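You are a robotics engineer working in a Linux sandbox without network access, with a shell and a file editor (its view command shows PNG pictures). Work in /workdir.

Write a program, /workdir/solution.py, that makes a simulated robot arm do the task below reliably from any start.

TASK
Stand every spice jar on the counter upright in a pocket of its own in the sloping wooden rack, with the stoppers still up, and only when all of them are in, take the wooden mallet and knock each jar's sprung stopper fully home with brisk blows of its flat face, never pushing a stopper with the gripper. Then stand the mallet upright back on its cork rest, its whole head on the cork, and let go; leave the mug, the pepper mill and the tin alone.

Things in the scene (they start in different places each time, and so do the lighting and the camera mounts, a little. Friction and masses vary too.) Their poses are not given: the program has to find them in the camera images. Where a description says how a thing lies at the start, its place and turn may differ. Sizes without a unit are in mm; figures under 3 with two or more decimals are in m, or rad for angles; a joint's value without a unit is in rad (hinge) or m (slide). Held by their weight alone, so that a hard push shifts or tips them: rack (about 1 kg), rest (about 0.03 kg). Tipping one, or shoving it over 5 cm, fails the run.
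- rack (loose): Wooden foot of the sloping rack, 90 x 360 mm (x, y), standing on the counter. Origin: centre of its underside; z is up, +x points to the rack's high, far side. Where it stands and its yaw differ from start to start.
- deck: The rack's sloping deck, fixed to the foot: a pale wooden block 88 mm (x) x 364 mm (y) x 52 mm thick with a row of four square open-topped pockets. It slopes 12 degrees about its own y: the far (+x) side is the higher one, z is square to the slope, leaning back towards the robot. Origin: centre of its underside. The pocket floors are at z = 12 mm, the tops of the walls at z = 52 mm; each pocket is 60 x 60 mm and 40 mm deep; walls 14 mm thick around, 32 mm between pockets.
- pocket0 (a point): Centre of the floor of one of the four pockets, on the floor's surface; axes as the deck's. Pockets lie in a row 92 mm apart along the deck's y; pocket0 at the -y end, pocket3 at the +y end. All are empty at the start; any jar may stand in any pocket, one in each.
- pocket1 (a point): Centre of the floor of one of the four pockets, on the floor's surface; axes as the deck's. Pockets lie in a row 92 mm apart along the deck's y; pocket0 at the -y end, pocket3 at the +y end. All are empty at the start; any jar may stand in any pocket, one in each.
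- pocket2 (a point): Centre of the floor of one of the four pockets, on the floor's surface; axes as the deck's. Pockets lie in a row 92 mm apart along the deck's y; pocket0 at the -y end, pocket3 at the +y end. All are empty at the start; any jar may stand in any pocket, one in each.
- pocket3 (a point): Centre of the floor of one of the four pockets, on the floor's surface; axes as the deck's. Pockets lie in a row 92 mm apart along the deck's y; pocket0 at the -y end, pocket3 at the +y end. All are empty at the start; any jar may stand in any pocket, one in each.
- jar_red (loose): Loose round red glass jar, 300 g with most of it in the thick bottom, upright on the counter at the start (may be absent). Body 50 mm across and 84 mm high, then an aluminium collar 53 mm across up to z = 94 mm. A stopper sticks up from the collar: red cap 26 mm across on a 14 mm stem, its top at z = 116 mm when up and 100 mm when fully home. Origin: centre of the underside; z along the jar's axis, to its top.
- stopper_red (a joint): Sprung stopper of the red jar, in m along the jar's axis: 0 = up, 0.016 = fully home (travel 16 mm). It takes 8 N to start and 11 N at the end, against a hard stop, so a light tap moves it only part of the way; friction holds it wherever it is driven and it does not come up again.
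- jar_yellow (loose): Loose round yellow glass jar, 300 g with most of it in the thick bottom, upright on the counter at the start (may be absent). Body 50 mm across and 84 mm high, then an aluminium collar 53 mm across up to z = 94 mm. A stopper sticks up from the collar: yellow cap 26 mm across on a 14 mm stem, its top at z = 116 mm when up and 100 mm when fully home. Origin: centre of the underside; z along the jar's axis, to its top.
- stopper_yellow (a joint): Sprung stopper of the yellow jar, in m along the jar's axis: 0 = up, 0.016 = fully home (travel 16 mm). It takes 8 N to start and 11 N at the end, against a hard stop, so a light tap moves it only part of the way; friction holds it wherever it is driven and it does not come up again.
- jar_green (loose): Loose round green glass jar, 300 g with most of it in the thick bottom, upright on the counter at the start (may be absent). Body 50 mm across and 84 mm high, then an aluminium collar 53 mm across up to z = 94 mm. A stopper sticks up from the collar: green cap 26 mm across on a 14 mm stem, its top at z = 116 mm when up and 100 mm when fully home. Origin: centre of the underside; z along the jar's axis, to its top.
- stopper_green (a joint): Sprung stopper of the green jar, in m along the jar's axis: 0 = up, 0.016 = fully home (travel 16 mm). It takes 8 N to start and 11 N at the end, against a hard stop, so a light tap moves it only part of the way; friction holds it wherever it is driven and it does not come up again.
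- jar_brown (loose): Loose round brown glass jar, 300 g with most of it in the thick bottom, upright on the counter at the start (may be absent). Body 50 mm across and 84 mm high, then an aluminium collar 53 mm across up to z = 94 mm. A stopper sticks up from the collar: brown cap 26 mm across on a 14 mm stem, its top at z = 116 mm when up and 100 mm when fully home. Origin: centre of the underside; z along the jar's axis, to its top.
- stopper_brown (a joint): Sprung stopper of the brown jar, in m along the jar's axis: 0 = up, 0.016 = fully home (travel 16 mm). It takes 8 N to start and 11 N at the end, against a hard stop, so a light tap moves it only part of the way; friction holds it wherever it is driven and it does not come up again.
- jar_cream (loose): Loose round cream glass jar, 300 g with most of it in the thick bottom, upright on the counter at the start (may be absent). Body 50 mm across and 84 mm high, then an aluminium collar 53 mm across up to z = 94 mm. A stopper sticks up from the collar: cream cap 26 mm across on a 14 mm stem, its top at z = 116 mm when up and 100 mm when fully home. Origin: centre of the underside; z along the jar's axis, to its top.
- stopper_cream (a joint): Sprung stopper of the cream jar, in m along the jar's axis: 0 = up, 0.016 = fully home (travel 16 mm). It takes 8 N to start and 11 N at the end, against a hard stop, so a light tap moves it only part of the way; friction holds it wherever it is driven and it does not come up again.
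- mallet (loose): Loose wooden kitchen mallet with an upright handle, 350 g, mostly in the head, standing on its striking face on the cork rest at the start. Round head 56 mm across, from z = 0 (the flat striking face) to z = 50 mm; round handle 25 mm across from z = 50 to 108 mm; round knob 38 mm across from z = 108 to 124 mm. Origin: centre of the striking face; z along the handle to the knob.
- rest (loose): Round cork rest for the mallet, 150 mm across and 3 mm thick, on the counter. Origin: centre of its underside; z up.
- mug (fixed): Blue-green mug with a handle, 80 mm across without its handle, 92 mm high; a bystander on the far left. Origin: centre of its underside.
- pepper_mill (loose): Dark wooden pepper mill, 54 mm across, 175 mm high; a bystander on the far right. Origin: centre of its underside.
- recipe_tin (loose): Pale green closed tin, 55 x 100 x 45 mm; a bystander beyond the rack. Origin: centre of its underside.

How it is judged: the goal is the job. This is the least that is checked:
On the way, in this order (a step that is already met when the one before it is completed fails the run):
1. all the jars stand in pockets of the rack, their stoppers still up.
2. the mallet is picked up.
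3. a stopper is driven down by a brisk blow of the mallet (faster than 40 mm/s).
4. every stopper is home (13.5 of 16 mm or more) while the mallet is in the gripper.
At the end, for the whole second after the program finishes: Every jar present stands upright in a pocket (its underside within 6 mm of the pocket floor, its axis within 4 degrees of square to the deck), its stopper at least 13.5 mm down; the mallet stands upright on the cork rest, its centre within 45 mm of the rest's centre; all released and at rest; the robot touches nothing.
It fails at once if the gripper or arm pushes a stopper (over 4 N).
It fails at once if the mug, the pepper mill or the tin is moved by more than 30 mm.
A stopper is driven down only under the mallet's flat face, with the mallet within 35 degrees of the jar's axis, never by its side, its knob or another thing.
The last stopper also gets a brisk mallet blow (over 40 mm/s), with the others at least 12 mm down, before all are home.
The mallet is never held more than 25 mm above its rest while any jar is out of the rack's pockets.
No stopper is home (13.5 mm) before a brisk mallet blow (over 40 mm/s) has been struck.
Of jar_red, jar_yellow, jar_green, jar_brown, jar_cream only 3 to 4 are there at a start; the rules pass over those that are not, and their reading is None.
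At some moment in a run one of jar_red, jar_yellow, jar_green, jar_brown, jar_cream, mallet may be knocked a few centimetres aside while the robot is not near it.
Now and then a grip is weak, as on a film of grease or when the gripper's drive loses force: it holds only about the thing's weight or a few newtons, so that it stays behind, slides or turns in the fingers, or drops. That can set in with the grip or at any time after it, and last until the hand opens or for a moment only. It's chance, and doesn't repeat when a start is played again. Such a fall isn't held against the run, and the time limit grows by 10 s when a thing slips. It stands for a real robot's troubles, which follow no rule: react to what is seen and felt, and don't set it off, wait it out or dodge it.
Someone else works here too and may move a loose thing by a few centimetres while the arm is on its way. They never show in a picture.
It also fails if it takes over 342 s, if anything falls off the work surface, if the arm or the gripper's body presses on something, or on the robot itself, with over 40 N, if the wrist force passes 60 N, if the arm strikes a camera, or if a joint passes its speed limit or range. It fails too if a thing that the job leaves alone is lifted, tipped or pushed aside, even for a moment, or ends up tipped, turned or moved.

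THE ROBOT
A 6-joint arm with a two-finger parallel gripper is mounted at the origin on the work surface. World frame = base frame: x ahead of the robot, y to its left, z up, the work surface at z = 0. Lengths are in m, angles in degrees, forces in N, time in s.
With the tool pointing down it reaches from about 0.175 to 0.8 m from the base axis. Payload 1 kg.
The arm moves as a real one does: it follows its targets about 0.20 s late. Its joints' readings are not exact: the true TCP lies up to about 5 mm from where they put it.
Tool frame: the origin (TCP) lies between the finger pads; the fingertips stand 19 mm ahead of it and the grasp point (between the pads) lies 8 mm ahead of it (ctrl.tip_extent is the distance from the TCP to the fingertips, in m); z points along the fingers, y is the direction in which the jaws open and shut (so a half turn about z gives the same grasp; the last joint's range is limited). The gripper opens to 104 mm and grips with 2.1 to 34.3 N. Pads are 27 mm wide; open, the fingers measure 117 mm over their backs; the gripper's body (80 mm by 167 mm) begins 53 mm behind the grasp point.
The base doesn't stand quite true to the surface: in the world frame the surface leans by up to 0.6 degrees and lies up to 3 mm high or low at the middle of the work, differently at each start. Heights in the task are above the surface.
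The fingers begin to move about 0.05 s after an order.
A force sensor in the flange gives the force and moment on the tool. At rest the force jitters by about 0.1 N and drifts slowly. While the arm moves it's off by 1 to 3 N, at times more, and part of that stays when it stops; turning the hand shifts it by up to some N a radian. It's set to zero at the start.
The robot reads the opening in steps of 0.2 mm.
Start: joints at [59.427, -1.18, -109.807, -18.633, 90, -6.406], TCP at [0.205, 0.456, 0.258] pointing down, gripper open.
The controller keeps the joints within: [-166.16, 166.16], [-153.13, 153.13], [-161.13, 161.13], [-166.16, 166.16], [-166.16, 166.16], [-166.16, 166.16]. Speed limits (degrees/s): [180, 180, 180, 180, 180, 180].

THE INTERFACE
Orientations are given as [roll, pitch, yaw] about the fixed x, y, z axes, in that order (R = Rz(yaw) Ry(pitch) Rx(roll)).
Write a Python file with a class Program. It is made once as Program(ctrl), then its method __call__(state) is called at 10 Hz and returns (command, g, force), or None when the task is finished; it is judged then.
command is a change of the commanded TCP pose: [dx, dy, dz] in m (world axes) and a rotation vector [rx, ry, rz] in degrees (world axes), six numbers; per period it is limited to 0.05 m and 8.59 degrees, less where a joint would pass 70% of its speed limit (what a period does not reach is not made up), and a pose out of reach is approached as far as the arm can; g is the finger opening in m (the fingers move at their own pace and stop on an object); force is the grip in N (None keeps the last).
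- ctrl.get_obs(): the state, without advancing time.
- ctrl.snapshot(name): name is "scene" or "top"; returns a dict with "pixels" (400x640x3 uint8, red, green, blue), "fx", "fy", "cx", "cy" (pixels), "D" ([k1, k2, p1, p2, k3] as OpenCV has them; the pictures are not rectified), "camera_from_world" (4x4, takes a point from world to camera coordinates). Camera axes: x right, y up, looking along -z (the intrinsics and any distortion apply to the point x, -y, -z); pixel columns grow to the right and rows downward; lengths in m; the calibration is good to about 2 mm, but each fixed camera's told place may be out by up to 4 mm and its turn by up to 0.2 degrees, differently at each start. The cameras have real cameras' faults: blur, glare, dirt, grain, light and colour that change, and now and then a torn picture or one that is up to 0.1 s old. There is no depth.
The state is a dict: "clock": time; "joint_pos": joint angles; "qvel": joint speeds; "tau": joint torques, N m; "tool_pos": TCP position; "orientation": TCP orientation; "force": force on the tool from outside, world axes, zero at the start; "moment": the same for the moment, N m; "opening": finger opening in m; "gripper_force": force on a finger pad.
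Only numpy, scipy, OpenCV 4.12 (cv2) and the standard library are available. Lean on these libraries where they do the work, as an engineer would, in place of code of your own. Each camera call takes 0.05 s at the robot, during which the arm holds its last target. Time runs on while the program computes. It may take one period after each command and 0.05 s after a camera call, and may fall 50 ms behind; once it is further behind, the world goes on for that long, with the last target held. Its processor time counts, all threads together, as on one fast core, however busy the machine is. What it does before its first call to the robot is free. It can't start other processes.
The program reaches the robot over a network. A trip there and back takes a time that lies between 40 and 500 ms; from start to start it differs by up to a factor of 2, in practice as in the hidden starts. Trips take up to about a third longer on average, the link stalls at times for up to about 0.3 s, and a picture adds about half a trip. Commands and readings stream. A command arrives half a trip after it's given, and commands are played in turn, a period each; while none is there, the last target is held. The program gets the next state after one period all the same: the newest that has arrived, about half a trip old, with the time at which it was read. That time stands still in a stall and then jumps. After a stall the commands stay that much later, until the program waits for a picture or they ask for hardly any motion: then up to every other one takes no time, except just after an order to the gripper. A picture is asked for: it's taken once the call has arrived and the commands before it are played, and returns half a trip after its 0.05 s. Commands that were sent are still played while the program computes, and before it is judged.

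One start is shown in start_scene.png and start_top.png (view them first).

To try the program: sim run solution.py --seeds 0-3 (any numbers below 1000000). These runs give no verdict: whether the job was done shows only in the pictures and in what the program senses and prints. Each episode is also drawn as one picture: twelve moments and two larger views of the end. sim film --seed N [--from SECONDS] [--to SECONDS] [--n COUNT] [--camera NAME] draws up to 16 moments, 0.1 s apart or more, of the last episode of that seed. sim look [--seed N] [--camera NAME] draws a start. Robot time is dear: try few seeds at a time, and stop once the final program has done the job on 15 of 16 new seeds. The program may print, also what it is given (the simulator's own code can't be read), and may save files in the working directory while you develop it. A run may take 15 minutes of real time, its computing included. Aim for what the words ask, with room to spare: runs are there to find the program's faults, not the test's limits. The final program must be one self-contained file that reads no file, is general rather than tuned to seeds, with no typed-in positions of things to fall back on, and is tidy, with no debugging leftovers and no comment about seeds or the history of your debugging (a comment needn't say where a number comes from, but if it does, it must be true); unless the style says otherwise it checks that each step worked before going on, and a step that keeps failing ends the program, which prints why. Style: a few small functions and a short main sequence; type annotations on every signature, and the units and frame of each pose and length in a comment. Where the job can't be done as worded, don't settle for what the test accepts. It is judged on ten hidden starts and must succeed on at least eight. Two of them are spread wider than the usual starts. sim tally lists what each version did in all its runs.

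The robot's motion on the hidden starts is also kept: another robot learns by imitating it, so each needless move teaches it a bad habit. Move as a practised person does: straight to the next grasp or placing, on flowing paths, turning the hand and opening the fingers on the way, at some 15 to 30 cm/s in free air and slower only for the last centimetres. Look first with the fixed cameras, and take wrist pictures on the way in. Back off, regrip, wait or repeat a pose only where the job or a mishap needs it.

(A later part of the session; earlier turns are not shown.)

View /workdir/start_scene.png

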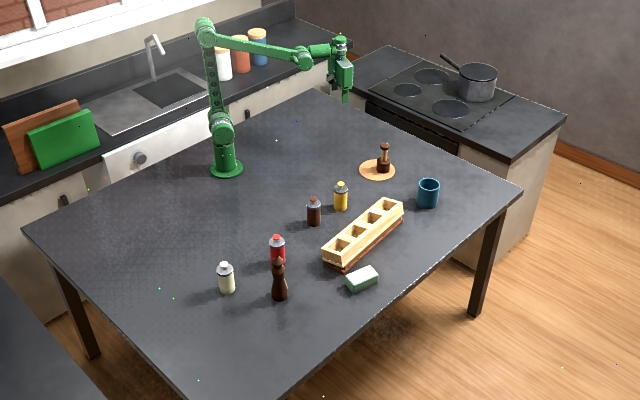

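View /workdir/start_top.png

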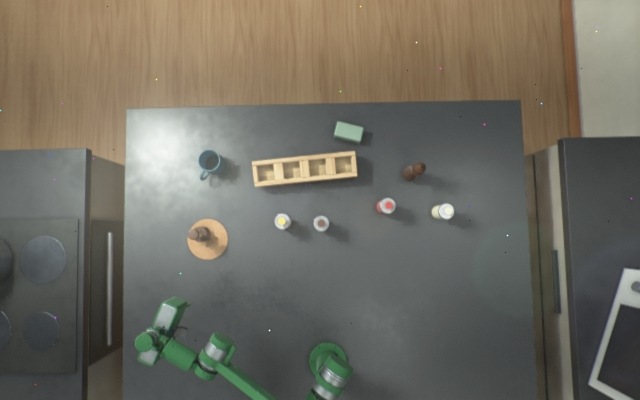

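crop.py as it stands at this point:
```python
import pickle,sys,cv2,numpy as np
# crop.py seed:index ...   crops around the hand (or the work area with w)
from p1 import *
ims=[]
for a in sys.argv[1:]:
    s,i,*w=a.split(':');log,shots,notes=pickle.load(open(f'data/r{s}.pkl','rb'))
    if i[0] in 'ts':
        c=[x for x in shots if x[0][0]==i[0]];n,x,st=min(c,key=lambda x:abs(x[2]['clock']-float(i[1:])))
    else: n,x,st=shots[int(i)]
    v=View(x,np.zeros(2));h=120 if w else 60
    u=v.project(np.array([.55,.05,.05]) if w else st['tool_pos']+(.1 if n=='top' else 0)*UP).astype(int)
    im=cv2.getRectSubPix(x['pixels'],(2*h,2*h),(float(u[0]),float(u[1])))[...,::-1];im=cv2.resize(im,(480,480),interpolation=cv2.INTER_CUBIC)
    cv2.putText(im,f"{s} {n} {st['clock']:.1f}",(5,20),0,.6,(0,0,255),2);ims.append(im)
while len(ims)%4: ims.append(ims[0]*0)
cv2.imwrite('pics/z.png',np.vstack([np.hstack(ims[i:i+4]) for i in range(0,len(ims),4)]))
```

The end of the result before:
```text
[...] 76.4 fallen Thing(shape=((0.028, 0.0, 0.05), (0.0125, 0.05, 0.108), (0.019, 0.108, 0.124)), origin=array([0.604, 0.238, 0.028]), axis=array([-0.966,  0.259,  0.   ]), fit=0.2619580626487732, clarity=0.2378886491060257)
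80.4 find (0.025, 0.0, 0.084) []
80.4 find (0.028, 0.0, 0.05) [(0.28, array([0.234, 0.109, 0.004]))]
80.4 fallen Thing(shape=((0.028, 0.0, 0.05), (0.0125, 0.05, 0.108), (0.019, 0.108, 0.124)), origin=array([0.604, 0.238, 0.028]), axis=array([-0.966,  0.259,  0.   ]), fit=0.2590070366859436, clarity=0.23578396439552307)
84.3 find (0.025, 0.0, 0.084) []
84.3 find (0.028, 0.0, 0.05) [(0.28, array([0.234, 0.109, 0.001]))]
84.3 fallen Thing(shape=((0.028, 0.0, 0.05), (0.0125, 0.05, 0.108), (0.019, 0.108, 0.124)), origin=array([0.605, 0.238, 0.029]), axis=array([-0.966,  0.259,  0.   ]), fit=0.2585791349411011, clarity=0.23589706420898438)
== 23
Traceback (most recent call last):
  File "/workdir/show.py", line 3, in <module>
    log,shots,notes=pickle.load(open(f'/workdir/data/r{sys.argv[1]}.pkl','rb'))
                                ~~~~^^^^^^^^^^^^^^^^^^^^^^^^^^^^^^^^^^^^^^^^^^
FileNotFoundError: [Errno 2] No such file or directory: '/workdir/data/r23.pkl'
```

```bash
cd /workdir; python3 crop.py 20:t8.8:w 20:s9.3:w 20:t70:w 20:s70.5:w 21:t9:w 21:s9.3:w 21:t76:w 21:s76.6:w 22:t10:w 22:t29.7:w 22:t64.7:w 22:s65.2:w
```

View /workdir/pics/z.png

View /workdir/pics/film_53_23.png

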